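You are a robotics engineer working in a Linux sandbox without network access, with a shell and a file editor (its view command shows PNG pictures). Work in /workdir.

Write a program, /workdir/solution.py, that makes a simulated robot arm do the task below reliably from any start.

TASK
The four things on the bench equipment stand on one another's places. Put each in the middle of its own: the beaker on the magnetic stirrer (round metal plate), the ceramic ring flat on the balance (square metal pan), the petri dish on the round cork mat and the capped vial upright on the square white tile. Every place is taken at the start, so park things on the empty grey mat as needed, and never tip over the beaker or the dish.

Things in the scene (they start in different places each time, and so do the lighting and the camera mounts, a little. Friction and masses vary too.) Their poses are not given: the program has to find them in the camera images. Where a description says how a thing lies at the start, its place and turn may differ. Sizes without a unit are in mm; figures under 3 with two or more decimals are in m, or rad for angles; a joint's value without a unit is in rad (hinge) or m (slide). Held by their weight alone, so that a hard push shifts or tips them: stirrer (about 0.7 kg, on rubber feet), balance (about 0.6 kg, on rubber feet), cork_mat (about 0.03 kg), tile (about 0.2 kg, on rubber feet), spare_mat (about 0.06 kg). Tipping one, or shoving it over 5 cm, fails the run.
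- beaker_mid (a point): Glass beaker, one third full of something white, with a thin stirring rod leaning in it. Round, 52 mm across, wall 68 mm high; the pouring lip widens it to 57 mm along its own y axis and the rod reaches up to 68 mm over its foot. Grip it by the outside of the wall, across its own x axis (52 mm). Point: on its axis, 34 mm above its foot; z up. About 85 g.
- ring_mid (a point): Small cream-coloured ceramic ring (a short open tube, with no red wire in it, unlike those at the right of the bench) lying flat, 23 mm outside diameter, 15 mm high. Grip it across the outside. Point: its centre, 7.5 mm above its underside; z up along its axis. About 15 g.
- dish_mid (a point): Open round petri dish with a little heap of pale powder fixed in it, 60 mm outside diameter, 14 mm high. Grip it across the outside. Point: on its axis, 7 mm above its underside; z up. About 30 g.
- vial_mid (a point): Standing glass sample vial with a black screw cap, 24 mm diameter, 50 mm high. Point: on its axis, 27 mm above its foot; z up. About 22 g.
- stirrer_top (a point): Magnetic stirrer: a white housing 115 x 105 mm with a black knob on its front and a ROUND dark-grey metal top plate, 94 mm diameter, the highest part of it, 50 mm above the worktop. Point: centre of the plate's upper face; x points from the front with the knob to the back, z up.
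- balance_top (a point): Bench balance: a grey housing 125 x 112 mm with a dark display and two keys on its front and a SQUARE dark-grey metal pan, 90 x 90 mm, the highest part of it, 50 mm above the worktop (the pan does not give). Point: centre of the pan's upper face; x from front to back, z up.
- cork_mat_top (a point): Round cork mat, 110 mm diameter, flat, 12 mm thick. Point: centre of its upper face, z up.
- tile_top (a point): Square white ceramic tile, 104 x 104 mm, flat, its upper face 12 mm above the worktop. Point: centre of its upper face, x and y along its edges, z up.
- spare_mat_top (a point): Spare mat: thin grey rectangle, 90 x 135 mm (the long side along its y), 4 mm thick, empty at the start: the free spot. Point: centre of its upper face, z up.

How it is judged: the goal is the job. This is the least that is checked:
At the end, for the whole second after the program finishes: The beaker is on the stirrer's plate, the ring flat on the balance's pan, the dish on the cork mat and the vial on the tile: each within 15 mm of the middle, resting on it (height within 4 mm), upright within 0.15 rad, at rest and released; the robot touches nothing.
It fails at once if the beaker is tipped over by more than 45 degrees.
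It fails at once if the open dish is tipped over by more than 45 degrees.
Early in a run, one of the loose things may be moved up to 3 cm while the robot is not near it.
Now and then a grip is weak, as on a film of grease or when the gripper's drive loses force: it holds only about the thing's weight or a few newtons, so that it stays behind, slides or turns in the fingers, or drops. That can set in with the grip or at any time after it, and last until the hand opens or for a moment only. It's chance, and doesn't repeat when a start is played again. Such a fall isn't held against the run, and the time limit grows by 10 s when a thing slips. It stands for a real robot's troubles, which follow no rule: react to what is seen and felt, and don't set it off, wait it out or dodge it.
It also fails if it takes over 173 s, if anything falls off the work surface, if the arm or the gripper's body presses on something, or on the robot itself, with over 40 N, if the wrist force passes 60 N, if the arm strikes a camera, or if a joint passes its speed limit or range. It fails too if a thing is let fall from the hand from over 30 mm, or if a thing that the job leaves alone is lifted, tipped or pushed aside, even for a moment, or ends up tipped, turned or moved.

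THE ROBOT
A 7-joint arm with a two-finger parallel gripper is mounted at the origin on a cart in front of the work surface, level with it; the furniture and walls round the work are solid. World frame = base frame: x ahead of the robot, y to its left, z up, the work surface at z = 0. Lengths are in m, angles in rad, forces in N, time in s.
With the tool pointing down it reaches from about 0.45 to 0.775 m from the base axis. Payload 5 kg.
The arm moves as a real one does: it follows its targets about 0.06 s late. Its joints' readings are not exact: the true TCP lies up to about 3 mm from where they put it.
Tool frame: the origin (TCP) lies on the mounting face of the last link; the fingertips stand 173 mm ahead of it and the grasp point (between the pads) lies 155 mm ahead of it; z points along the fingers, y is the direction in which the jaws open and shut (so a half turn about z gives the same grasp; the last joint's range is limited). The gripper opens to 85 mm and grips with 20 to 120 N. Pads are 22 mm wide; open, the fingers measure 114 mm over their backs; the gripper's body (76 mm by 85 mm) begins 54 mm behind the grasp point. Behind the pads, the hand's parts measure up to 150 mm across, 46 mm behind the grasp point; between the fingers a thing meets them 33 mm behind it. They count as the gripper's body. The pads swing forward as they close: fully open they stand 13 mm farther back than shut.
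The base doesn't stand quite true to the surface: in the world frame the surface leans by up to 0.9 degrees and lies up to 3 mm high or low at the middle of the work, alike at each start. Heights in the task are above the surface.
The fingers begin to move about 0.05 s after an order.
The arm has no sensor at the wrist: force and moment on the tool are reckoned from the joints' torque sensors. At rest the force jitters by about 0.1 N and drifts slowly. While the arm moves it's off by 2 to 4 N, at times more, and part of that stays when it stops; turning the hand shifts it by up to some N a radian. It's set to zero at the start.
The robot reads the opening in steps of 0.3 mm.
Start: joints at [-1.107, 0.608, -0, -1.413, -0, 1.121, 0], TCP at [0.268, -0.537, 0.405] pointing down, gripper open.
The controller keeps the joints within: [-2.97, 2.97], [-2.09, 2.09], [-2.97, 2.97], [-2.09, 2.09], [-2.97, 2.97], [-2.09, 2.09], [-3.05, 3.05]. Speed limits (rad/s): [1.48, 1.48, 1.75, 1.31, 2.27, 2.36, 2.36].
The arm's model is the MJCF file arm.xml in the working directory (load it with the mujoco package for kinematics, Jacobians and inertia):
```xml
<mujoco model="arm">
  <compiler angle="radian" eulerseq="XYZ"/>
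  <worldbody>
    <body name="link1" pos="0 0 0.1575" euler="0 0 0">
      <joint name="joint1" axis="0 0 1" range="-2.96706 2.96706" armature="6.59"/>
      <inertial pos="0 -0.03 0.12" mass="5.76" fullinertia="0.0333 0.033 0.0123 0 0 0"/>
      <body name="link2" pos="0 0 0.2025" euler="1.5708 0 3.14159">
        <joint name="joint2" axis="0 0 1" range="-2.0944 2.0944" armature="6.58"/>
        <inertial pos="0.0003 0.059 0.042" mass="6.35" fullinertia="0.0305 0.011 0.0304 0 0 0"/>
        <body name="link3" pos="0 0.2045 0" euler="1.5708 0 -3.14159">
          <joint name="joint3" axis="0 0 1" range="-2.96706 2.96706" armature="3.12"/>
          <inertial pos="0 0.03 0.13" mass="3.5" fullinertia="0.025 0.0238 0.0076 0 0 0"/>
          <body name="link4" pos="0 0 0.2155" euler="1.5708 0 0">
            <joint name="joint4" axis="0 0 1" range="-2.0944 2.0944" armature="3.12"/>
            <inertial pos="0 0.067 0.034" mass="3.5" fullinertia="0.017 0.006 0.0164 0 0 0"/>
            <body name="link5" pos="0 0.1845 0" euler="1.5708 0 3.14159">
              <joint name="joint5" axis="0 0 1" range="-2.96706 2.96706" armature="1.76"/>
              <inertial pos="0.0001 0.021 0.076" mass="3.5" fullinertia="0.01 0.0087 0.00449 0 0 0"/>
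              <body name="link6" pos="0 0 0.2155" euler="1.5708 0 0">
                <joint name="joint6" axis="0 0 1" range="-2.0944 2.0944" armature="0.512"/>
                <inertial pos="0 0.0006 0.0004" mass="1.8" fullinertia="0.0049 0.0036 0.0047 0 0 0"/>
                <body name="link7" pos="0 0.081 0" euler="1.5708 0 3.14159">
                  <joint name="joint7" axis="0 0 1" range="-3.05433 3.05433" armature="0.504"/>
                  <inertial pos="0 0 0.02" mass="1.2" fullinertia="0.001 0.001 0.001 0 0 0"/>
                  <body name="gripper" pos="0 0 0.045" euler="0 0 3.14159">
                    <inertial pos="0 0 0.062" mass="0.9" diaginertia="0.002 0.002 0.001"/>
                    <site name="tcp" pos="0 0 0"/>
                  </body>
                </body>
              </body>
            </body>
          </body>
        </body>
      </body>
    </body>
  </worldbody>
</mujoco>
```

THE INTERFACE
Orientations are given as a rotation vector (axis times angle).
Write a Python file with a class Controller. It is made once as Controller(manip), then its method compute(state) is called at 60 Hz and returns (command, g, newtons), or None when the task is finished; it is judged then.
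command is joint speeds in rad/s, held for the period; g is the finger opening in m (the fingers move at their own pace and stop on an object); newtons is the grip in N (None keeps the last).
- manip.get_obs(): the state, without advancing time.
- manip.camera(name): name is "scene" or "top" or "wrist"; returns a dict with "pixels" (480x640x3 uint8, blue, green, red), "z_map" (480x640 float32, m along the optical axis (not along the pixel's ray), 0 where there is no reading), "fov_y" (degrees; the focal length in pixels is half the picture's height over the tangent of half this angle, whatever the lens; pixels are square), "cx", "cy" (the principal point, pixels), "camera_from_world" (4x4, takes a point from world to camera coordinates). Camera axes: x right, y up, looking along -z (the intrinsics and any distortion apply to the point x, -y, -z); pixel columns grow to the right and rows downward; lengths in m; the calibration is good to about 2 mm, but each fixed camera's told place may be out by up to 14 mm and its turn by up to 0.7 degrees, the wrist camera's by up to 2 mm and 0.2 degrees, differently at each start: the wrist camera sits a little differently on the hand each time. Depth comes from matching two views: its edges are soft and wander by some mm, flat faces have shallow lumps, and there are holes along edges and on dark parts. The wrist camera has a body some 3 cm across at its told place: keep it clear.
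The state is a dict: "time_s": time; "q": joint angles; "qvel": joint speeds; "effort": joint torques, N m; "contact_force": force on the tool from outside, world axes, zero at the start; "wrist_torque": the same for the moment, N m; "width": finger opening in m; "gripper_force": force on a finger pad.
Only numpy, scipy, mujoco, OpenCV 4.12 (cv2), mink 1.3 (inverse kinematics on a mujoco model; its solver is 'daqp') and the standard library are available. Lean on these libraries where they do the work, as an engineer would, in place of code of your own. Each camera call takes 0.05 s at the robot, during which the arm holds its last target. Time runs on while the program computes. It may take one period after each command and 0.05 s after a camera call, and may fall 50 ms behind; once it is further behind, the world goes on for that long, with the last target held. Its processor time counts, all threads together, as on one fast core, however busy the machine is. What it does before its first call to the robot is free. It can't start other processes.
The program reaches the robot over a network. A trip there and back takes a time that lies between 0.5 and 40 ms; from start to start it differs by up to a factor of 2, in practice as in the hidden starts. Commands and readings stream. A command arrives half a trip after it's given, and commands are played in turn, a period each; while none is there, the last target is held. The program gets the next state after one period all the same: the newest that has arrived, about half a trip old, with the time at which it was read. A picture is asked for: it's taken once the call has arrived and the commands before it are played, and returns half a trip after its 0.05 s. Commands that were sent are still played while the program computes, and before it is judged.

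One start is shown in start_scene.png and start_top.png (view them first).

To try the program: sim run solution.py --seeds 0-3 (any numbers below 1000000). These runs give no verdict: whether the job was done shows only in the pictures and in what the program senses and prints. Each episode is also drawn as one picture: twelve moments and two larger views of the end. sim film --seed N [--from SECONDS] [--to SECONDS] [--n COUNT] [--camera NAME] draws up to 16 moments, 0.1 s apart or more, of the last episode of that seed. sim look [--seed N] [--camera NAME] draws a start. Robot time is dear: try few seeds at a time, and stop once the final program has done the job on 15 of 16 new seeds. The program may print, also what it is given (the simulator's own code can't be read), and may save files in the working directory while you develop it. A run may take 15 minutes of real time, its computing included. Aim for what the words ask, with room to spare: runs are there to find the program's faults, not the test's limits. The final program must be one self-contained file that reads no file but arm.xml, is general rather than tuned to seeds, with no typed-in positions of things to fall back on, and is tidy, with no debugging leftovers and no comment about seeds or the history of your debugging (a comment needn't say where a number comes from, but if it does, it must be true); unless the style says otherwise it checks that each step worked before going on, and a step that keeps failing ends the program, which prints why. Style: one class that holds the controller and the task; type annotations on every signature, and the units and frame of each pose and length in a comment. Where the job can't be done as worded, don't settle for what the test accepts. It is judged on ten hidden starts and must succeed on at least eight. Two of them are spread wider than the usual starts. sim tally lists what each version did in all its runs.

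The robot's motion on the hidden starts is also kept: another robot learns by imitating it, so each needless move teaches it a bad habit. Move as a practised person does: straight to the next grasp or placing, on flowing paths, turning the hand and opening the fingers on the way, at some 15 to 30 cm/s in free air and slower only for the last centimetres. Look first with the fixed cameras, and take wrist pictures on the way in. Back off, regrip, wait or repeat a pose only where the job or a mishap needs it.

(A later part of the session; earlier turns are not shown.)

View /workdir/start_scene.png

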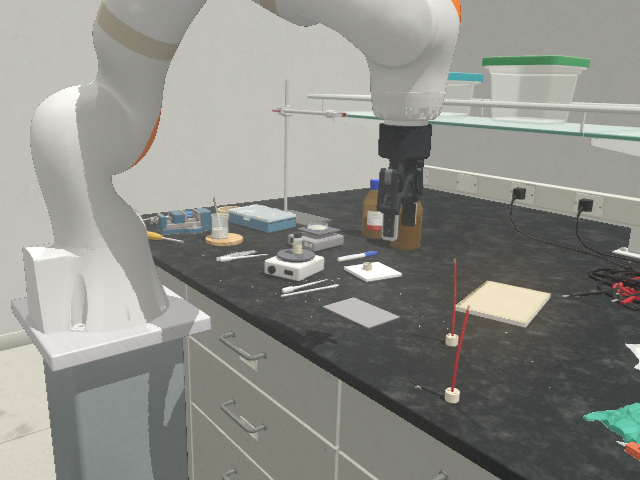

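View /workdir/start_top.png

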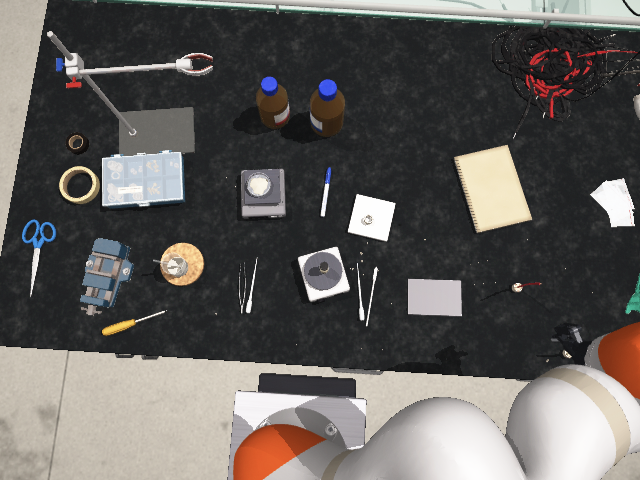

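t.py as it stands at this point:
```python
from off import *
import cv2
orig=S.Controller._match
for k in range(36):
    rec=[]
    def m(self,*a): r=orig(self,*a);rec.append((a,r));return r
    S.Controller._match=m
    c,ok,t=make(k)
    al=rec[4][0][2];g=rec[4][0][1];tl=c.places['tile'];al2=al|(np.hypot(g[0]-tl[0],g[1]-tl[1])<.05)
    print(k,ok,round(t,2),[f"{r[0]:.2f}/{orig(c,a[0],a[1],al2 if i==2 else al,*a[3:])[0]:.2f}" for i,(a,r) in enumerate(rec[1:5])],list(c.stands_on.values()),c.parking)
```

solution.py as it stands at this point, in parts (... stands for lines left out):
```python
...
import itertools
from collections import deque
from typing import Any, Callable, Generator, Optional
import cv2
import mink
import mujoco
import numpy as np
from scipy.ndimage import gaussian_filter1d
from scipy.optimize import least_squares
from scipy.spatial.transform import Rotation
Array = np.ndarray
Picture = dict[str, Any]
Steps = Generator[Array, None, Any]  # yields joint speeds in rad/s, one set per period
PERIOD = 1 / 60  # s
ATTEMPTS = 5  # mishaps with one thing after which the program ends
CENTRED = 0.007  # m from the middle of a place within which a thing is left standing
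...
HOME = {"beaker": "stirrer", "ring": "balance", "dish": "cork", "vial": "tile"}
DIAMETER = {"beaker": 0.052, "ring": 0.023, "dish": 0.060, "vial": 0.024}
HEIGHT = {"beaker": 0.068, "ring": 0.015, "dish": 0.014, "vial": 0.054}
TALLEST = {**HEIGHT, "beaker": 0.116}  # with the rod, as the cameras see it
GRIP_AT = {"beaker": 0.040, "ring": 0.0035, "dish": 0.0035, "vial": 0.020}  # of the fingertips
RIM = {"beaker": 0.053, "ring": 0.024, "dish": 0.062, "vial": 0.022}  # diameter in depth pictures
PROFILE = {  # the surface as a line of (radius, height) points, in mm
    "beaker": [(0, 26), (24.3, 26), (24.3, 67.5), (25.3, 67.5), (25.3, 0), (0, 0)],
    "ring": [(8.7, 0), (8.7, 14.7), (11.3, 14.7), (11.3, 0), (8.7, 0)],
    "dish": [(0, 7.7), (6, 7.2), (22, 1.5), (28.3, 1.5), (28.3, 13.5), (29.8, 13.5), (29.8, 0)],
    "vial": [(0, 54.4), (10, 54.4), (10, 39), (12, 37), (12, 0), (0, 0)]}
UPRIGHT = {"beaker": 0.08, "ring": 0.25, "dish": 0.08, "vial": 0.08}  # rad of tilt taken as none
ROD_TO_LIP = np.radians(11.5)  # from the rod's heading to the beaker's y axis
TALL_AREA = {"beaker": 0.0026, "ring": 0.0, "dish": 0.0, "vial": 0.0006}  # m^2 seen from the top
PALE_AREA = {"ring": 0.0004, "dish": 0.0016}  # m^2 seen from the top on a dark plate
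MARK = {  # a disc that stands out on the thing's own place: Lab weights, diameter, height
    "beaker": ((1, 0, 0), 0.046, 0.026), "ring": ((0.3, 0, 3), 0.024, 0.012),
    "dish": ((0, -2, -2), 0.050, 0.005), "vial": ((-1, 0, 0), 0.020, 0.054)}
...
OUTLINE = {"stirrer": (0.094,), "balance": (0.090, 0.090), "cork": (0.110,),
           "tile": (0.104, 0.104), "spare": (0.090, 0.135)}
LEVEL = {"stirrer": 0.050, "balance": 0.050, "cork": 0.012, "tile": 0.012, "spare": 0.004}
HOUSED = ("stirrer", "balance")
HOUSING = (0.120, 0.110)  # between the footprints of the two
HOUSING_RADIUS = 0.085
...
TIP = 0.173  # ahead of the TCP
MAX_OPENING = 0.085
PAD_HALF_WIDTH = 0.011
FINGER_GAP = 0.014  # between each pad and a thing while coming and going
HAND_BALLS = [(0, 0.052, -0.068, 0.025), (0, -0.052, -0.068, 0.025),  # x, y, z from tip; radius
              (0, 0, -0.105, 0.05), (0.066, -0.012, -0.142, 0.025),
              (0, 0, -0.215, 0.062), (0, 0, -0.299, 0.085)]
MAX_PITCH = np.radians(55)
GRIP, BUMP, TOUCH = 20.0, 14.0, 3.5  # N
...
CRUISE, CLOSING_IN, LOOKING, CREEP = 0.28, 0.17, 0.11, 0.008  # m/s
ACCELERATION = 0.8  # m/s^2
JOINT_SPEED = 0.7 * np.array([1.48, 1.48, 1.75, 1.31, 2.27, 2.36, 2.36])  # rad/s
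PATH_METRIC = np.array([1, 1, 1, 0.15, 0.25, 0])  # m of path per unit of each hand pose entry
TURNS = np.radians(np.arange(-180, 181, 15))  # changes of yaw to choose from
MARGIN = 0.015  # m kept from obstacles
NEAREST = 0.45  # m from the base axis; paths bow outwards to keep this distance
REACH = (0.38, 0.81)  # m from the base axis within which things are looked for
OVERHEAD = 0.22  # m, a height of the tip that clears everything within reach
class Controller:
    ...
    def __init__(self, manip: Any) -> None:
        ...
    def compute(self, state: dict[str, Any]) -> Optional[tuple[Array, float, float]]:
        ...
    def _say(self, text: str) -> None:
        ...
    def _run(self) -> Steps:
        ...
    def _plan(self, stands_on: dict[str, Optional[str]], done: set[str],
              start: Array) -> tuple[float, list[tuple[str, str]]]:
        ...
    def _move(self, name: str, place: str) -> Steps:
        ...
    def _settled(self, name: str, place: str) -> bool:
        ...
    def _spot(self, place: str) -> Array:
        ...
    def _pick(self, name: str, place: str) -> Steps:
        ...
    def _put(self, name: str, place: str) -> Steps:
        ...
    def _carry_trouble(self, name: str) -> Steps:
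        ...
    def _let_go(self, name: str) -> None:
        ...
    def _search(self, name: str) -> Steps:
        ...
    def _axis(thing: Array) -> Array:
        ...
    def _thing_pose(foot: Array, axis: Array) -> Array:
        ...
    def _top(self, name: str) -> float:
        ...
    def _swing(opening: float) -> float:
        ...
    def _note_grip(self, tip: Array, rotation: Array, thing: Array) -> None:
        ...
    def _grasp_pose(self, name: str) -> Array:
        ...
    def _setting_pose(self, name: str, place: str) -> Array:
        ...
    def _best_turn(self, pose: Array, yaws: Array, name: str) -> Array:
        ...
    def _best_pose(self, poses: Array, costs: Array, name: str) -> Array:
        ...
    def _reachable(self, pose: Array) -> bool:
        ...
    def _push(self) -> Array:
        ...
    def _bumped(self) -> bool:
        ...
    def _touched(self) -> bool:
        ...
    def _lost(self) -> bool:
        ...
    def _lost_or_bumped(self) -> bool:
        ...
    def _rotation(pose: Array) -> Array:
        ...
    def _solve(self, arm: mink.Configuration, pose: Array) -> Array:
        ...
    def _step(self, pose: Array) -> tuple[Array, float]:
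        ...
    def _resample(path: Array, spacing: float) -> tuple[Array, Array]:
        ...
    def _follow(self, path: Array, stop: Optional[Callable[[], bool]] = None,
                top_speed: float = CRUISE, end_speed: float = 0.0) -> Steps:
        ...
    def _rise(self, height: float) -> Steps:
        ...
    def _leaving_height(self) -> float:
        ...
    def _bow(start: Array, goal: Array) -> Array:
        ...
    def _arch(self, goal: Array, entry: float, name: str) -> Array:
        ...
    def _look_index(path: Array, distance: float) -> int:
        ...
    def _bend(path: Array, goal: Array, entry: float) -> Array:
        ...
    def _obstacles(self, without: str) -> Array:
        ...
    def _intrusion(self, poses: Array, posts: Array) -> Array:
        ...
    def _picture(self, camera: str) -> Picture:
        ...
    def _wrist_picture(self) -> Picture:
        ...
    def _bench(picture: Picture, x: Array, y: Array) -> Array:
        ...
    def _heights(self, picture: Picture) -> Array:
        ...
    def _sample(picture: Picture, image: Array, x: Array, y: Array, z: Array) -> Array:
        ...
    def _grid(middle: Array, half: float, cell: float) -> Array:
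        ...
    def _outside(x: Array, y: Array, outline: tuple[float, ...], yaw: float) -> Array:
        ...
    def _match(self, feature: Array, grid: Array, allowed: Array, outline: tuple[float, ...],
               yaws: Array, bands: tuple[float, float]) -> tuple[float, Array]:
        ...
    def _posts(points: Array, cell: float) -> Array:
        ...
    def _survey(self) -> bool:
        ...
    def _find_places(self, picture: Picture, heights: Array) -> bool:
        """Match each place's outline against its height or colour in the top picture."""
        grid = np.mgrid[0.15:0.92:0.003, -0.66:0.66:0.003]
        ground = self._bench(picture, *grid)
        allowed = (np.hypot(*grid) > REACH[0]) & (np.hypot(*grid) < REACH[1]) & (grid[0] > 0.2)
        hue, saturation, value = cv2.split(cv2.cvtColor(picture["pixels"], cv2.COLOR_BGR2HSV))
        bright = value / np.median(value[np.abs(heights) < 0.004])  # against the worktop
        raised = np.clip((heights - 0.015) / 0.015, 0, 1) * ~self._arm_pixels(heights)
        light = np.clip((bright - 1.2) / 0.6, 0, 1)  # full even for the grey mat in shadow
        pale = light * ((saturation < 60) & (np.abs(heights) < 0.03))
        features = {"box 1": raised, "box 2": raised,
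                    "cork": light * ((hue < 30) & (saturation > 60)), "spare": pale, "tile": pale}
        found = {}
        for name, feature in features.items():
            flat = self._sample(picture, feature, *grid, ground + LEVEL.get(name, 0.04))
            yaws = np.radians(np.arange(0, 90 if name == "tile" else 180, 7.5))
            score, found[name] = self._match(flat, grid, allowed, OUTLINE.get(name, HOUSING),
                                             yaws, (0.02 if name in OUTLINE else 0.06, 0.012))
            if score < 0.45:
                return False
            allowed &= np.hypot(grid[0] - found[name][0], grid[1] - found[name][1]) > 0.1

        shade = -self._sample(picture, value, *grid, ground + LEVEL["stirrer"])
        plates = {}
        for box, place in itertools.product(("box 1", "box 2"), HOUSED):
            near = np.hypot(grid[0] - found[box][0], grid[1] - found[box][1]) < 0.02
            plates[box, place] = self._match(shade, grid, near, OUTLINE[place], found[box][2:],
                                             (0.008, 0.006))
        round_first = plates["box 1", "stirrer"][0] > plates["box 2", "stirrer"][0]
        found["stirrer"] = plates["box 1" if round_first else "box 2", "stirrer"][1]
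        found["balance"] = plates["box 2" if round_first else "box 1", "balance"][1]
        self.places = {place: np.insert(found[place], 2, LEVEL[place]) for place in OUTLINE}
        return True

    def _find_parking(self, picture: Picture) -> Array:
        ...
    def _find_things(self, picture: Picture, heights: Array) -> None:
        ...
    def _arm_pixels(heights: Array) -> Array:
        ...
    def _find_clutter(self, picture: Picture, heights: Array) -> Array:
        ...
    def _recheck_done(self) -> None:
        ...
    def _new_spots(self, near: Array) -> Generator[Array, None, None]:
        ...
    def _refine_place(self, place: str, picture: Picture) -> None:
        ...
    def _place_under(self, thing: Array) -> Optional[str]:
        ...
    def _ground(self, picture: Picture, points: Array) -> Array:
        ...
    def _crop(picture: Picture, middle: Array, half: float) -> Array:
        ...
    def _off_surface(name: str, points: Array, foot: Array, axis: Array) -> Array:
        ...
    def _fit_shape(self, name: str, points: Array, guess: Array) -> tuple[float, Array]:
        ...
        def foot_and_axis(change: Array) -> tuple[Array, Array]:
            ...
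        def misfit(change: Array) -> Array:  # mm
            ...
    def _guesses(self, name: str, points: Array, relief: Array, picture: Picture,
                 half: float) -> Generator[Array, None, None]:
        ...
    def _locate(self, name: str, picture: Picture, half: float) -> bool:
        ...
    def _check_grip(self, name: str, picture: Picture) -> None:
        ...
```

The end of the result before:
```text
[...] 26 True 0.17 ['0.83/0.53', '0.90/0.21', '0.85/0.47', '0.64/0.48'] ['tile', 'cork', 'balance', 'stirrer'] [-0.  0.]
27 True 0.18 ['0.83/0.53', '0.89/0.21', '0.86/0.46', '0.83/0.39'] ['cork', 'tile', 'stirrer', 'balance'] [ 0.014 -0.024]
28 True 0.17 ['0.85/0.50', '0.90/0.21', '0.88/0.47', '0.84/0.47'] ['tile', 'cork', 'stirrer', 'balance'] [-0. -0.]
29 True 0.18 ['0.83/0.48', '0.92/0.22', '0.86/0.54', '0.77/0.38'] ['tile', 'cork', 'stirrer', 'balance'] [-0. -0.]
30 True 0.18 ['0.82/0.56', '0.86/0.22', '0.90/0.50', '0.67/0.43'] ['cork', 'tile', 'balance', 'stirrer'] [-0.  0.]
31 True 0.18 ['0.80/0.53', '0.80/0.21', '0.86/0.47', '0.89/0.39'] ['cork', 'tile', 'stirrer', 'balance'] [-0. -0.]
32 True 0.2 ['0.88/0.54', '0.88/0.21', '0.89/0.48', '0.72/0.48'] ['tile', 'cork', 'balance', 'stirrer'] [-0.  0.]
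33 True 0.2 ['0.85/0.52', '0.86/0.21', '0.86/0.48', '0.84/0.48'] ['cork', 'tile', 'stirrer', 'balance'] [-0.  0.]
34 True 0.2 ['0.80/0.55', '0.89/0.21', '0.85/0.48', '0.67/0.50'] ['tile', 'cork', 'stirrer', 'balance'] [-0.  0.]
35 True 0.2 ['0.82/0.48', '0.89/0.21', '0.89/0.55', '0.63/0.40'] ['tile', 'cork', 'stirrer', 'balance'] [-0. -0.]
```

```bash
cd /workdir; python - <<'E'
s=open('solution.py').read()
a=s.index("        pale = light");b=s.index("        found = {}\n        for name, feature in features")
s=s[:a]+'''        plain = (saturation < 60) & (heights > -0.03)
        features = {"box 1": raised, "box 2": raised,
                    "cork": light * ((hue < 30) & (saturation > 60)),
                    "spare": light * (plain & (heights < 0.02)),
                    "tile": np.clip(bright / 2 - 0.75, 0, 1) * (plain & (heights < 0.15))}
'''+s[b:]
open('solution.py','w').write(s)
E
python t.py | cut -c1-70; cat solution.py devtail.py > dev.py; for s in 6 27 20; do sim run dev.py --seeds $s | grep -v template; done
```

```text
0 True 0.29 ['0.84/0.55', '0.86/0.21', '0.85/0.48', '0.90/0.45'] ['cor
1 True 0.2 ['0.83/0.52', '0.89/0.33', '0.87/0.46', '0.90/0.44'] ['cork
2 True 0.21 ['0.84/0.51', '0.89/0.21', '0.88/0.54', '0.90/0.44'] ['cor
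3 True 0.2 ['0.85/0.51', '0.91/0.22', '0.83/0.46', '0.87/0.46'] ['tile
4 True 0.2 ['0.85/0.61', '0.91/0.21', '0.79/0.56', '0.91/0.46'] ['tile
5 True 0.22 ['0.81/0.52', '0.89/0.21', '0.88/0.59', '0.91/0.45'] ['cor
6 True 0.22 ['0.86/0.53', '0.93/0.21', '0.88/0.46', '0.87/0.45'] ['til
7 True 0.17 ['0.87/0.49', '0.88/0.21', '0.90/0.50', '0.92/0.44'] ['til
8 True 0.17 ['0.84/0.52', '0.89/0.24', '0.82/0.46', '0.89/0.46'] ['cor
9 True 0.18 ['0.86/0.51', '0.90/0.21', '0.91/0.46', '0.87/0.44'] ['til
10 True 0.18 ['0.84/0.54', '0.91/0.22', '0.85/0.54', '0.88/0.45'] ['ti
11 True 0.19 ['0.85/0.54', '0.90/0.21', '0.91/0.50', '0.86/0.49'] ['ti
12 True 0.19 ['0.86/0.52', '0.89/0.22', '0.86/0.48', '0.90/0.45'] ['ti
13 True 0.19 ['0.83/0.56', '0.88/0.21', '0.86/0.45', '0.88/0.45'] ['ti
14 True 0.18 ['0.83/0.49', '0.88/0.22', '0.87/0.55', '0.94/0.46'] ['ti
15 True 0.2 ['0.87/0.53', '0.91/0.21', '0.84/0.53', '0.92/0.45'] ['cor
16 True 0.21 ['0.86/0.49', '0.86/0.21', '0.87/0.56', '0.89/0.46'] ['co
17 True 0.2 ['0.84/0.50', '0.88/0.33', '0.89/0.41', '0.87/0.44'] ['cor
18 True 0.22 ['0.84/0.54', '0.81/0.22', '0.84/0.54', '0.88/0.45'] ['co
19 True 0.19 ['0.80/0.54', '0.88/0.22', '0.86/0.56', '0.89/0.44'] ['ti
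20 True 0.19 ['0.84/0.50', '0.89/0.21', '0.87/0.47', '0.88/0.46'] ['co
21 True 0.19 ['0.87/0.54', '0.88/0.21', '0.91/0.49', '0.94/0.45'] ['ti
22 True 0.18 ['0.83/0.54', '0.90/0.21', '0.86/0.58', '0.88/0.45'] ['ti
23 True 0.17 ['0.83/0.49', '0.84/0.32', '0.86/0.46', '0.89/0.45'] ['co
24 True 0.18 ['0.84/0.51', '0.89/0.21', '0.80/0.55', '0.89/0.46'] ['ti
25 True 0.18 ['0.85/0.49', '0.89/0.21', '0.83/0.41', '0.91/0.46'] ['ti
26 True 0.18 ['0.83/0.53', '0.90/0.21', '0.85/0.47', '0.89/0.49'] ['ti
27 True 0.18 ['0.83/0.53', '0.89/0.21', '0.86/0.46', '0.89/0.44'] ['co
28 True 0.18 ['0.85/0.50', '0.90/0.21', '0.88/0.47', '0.89/0.47'] ['ti
29 True 0.19 ['0.83/0.48', '0.92/0.22', '0.86/0.54', '0.89/0.45'] ['ti
30 True 0.18 ['0.82/0.56', '0.86/0.22', '0.90/0.50', '0.87/0.46'] ['co
31 True 0.18 ['0.80/0.53', '0.80/0.21', '0.86/0.47', '0.91/0.44'] ['co
32 True 0.17 ['0.88/0.54', '0.88/0.21', '0.89/0.48', '0.92/0.48'] ['ti
33 True 0.16 ['0.85/0.52', '0.86/0.21', '0.86/0.48', '0.88/0.48'] ['co
34 True 0.17 ['0.80/0.55', '0.89/0.21', '0.85/0.48', '0.89/0.51'] ['ti
35 True 0.18 ['0.82/0.48', '0.89/0.21', '0.89/0.55', '0.89/0.44'] ['ti
seed 6: ran (35.63 s, 0.24 s of it while the program computed)
  peaks (forces smoothed over 0.04 s; joint_speed as a share of its limit): {'wrist_N': 18.16, 'joint_speed': 0.68}
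  printed:
      0.00 s  vial to spare
      1.20 s    DBG stirrer 1.52 [-6.   3.   0.4]
      1.20 s    DBG vial fit 0.90 [2.6 0.4 1.8] tilt 0.02
      5.12 s    DBG spare 1.11 [ 6.   1.5 -0.2]
      5.12 s    DBG grip vial 0.97 [ 0.5  2.7 -1. ] 0.01
      6.12 s    DBG spare 1.11 [0.  0.  0.5]
      6.12 s    DBG vial fit 0.95 [-1.7 -1.6  1.6] tilt 0.01
      6.12 s  beaker to stirrer
      7.55 s    DBG tile 1.36 [7.5 0.  0.6]
      7.55 s    DBG beaker fit 0.75 [ 4.2 -0.7  3.8] tilt 0.01
     11.54 s    DBG stirrer 1.08 [4.5 1.5 0.6]
     11.54 s    DBG grip beaker 0.80 [0.1 4.3 0.4] 0.03
     12.31 s    DBG stirrer 1.04 [0.  0.  0.2]
     12.31 s    DBG beaker fit 0.82 [-2.9  2.2  0. ] tilt 0.03
     12.31 s  vial to tile
     15.53 s    DBG spare 1.43 [ 0.   1.5 -0.5]
     15.53 s    DBG vial fit 0.90 [-0.3  0.5 -0.4] tilt 0.03
     17.82 s    DBG tile 1.29 [-1.5  0.  -0.3]
     17.82 s    DBG grip vial 0.97 [-0.5  2.8 -0.6] 0.02
     18.85 s    DBG tile 1.18 [0.  0.  0.2]
     18.85 s    DBG vial fit 0.95 [-2.4  0.8  1. ] tilt 0.02
     18.85 s    DBG recheck beaker 98 [0. 0.]
     18.85 s  ring to spare
     19.92 s    DBG cork 1.24 [7.5 0.  0.1]
     19.92 s    DBG ring fit 0.89 [10.1  2.9  3.4] tilt 0.02
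     22.21 s    DBG spare 1.21 [1.5 0.  0.4]
     22.21 s    DBG grip ring 0.88 [-0.4  2.4  0.1] 0.03
     22.99 s    DBG spare 0.88 [-1.5  0.   0.2]
     22.99 s    DBG ring fit 0.93 [-2.3  0.8  0.6] tilt 0.00
     22.99 s    DBG recheck beaker 98 [0. 0.]
     22.99 s    DBG recheck vial 114 [-2.  0.]
     22.99 s  dish to cork
     24.99 s    DBG balance 1.50 [12.  -1.5  0.9]
     24.99 s    DBG dish fit 0.94 [ 7.5 -1.   2.4] tilt 0.02
     27.57 s    DBG cork 1.03 [1.5 1.5 0.3]
     27.57 s    DBG grip dish 0.94 [-0.1  1.7  0.2] 0.02
     28.23 s    DBG cork 1.05 [0.  0.  0.3]
     28.23 s    DBG dish fit 0.94 [-2.3  0.1  0.4] tilt 0.01
     28.23 s    DBG recheck beaker 98 [0. 0.]
     28.23 s  ring to balance
     29.66 s    DBG spare 1.49 [ 0.   0.  -0.4]
     29.66 s    DBG ring fit 0.88 [-0.6 -1.2 -0.3] tilt 0.07
     32.71 s    DBG balance 1.18 [ 0.   1.5 -0.6]
     32.71 s    DBG grip ring 0.87 [ 0.3 -0.7 -0.2] 0.09
     33.83 s    DBG balance 0.98 [ 0.  -1.5  0.3]
     33.83 s    DBG ring fit 0.91 [-2.3  1.3  3.3] tilt 0.01
     33.83 s    DBG recheck beaker 96 [0. 0.]
     33.83 s    DBG recheck dish 28 [-4. -6.]
     33.83 s    DBG recheck vial 108 [-2.  0.]
     34.33 s  all four things stand on their own places
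    dump 3
seed 6 drawn, picture: /workdir/pics/film_43_6.png
1 run
seed 27: ran (38.0 s, 0.26 s of it while the program computed)
  peaks (forces smoothed over 0.04 s; joint_speed as a share of its limit): {'wrist_N': 15.85, 'joint_speed': 0.64}
  printed:
      0.00 s  beaker to spare
      1.61 s    DBG cork 1.40 [-15.    1.5  -0.1]
      1.61 s    DBG beaker fit 0.76 [-2.7  4.6 -1.2] tilt 0.01
      6.82 s    DBG spare 1.20 [10.5 -3.   0. ]
      6.82 s    DBG grip beaker 0.86 [ 4.1  3.3 -0.9] 0.01
      6.82 s  beaker: has moved in the fingers
      7.68 s    DBG spare 1.15 [ 0.  0. -0.]
      7.68 s    DBG beaker fit 0.83 [ 1.4 -0.9  0.3] tilt 0.01
      7.68 s  dish to cork
      9.25 s    DBG stirrer 1.41 [10.5  0.   1.1]
      9.25 s    DBG dish fit 0.95 [10.  -4.2  3.9] tilt 0.03
     12.32 s    DBG cork 0.99 [6. 0. 1.]
     12.32 s    DBG grip dish 0.93 [0.3 1.8 0.9] 0.00
     12.94 s    DBG cork 0.91 [-1.5  1.5  0.2]
     12.94 s    DBG dish fit 0.92 [ 2.  -0.4 -0.3] tilt 0.03
     12.94 s  beaker to stirrer
     15.69 s    DBG spare 1.54 [-1.5 -1.5 -0.8]
     15.69 s    DBG beaker fit 0.76 [ 0.4 -2.8 -1. ] tilt 0.00
     18.49 s    DBG stirrer 0.83 [ 0.  -1.5 -1.1]
     18.49 s    DBG grip beaker 0.87 [ 1.8  3.4 -0.2] 0.01
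     19.46 s    DBG stirrer 1.00 [-1.5  0.   0.2]
     19.46 s    DBG beaker fit 0.85 [2.4 0.6 0.7] tilt 0.01
     19.46 s    DBG recheck dish 28 [-2.  4.]
     19.46 s  ring to spare
     21.13 s    DBG tile 1.43 [ 7.5 -3.   0.3]
     21.13 s    DBG ring fit 0.93 [ 5.6 -3.3  0.9] tilt 0.03
     23.77 s    DBG spare 1.33 [0.  1.5 0.7]
     23.77 s    DBG grip ring 0.85 [0.6 1.9 0.2] 0.07
     24.58 s    DBG spare 1.12 [0.  0.  0.1]
     24.58 s    DBG ring fit 0.90 [ 2.8 -0.6  0.6] tilt 0.02
     24.58 s    DBG recheck beaker 95 [4. 2.]
     24.58 s    DBG recheck dish 28 [0. 4.]
     24.58 s  vial to tile
     26.88 s    DBG balance 1.47 [13.5 -6.   0.3]
     26.88 s    DBG vial fit 0.92 [ 6.7 -1.4 -0.1] tilt 0.00
     29.07 s    DBG tile 1.30 [ 0.  -1.5 -0.3]
     29.07 s    DBG grip vial 0.98 [0.2 2.6 0.1] 0.00
     29.99 s    DBG tile 1.16 [0.  1.5 0.1]
     29.99 s    DBG vial fit 0.92 [ 2.3 -1.3  0.4] tilt 0.02
     29.99 s    DBG recheck dish 27 [-4.  2.]
     29.99 s  ring to balance
     31.79 s    DBG spare 1.49 [ 0.  -1.5 -0.4]
     31.79 s    DBG ring fit 0.91 [-0.3 -1.2 -1.1] tilt 0.06
     35.45 s    DBG balance 1.22 [-1.5  0.  -0.1]
     35.45 s    DBG grip ring 0.85 [1.  2.2 0.4] 0.04
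     36.22 s    DBG balance 1.02 [ 0.   0.  -0.1]
     36.22 s    DBG ring fit 0.91 [ 3.1 -0.2  0.5] tilt 0.02
     36.22 s    DBG recheck dish 27 [-4.  2.]
     36.22 s    DBG recheck vial 125 [ 2. -2.]
     36.70 s  all four things stand on their own places
    dump 4
seed 27 drawn, picture: /workdir/pics/film_44_27.png
1 run
seed 20: ran (36.33 s, 0.25 s of it while the program computed)
  peaks (forces smoothed over 0.04 s; joint_speed as a share of its limit): {'wrist_N': 13.51, 'joint_speed': 0.57}
  printed:
      0.00 s  ring to spare
      2.55 s    DBG tile 1.18 [ 0.  12.   0.5]
      2.55 s    DBG ring fit 0.89 [-3.4 -8.8  0.2] tilt 0.01
      4.93 s    DBG spare 1.20 [-1.5  1.5 -0.3]
      4.93 s    DBG grip ring 0.88 [0.  2.1 0.2] 0.04
      5.71 s    DBG spare 1.03 [0.  0.  0.1]
      5.71 s    DBG ring fit 0.93 [-1.5 -1.1  0.6] tilt 0.02
      5.71 s  vial to tile
      7.84 s    DBG balance 1.39 [7.5 1.5 0.3]
      7.84 s    DBG vial fit 0.94 [ 1.4 -1.8  3.1] tilt 0.01
      9.93 s    DBG tile 1.28 [1.5 0.  0.5]
      9.93 s    DBG grip vial 0.96 [-0.1  2.5 -0.5] 0.02
     10.94 s    DBG tile 1.25 [-1.5  0.  -0.2]
     10.94 s    DBG vial fit 0.96 [-1.3 -0.8  0.9] tilt 0.01
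     10.94 s  ring to balance
     12.51 s    DBG spare 1.50 [0.  0.  0.2]
     12.51 s    DBG ring fit 0.92 [-0.3 -0.9 -0.3] tilt 0.01
     15.81 s    DBG balance 1.18 [0.  0.  0.1]
     15.81 s    DBG grip ring 0.89 [-1.   1.9  0.6] 0.04
     16.55 s    DBG balance 1.05 [0.  0.  0.1]
     16.55 s    DBG ring fit 0.92 [-1.9 -0.2  0.6] tilt 0.01
     16.55 s    DBG recheck vial 126 [0. 0.]
     16.55 s  beaker to spare
     17.35 s    DBG cork 1.28 [ 3.  -4.5 -0.2]
     17.35 s    DBG beaker fit 0.80 [-3.2 -5.4  3.8] tilt 0.05
     21.07 s    DBG spare 1.09 [-1.5  0.  -0.6]
     21.07 s    DBG grip beaker 0.85 [-2.6  2.3  0. ] 0.02
     21.82 s    DBG spare 0.97 [1.5 0.  0.1]
     21.82 s    DBG beaker fit 0.91 [-2.7  2.3  0.1] tilt 0.03
     21.82 s    DBG recheck ring 20 [4. 2.]
     21.82 s    DBG recheck vial 125 [0. 0.]
     21.82 s  dish to cork
     24.72 s    DBG stirrer 1.51 [ 4.5 -1.5  0.8]
     24.72 s    DBG dish fit 0.96 [ 2.4 -8.5  6.8] tilt 0.02
     26.76 s    DBG cork 1.03 [0.  4.5 0. ]
     26.76 s    DBG grip dish 0.95 [-0.2  1.6  0.3] 0.02
     27.43 s    DBG cork 0.99 [ 1.5 -1.5  0.3]
     27.43 s    DBG dish fit 0.94 [-1.6  0.6  0.4] tilt 0.03
     27.43 s    DBG recheck vial 126 [0. 0.]
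     27.43 s  beaker to stirrer
     29.01 s    DBG spare 1.45 [0.  0.  0.3]
     29.01 s    DBG beaker fit 0.77 [1.1 0.3 0.5] tilt 0.01
     33.44 s    DBG stirrer 1.07 [-1.5  0.  -0.6]
     33.44 s    DBG grip beaker 0.90 [-0.4  2.9  0.1] 0.03
     34.23 s    DBG stirrer 1.03 [0.  0.  0.1]
     34.23 s    DBG beaker fit 0.90 [-3.3 -0.6  0.2] tilt 0.02
     34.23 s    DBG recheck dish 29 [-4. -6.]
     34.23 s    DBG recheck ring 21 [4. 2.]
     34.23 s    DBG recheck vial 126 [0. 0.]
     35.03 s  all four things stand on their own places
    dump 5
seed 20 drawn, picture: /workdir/pics/film_45_20.png
1 run
```

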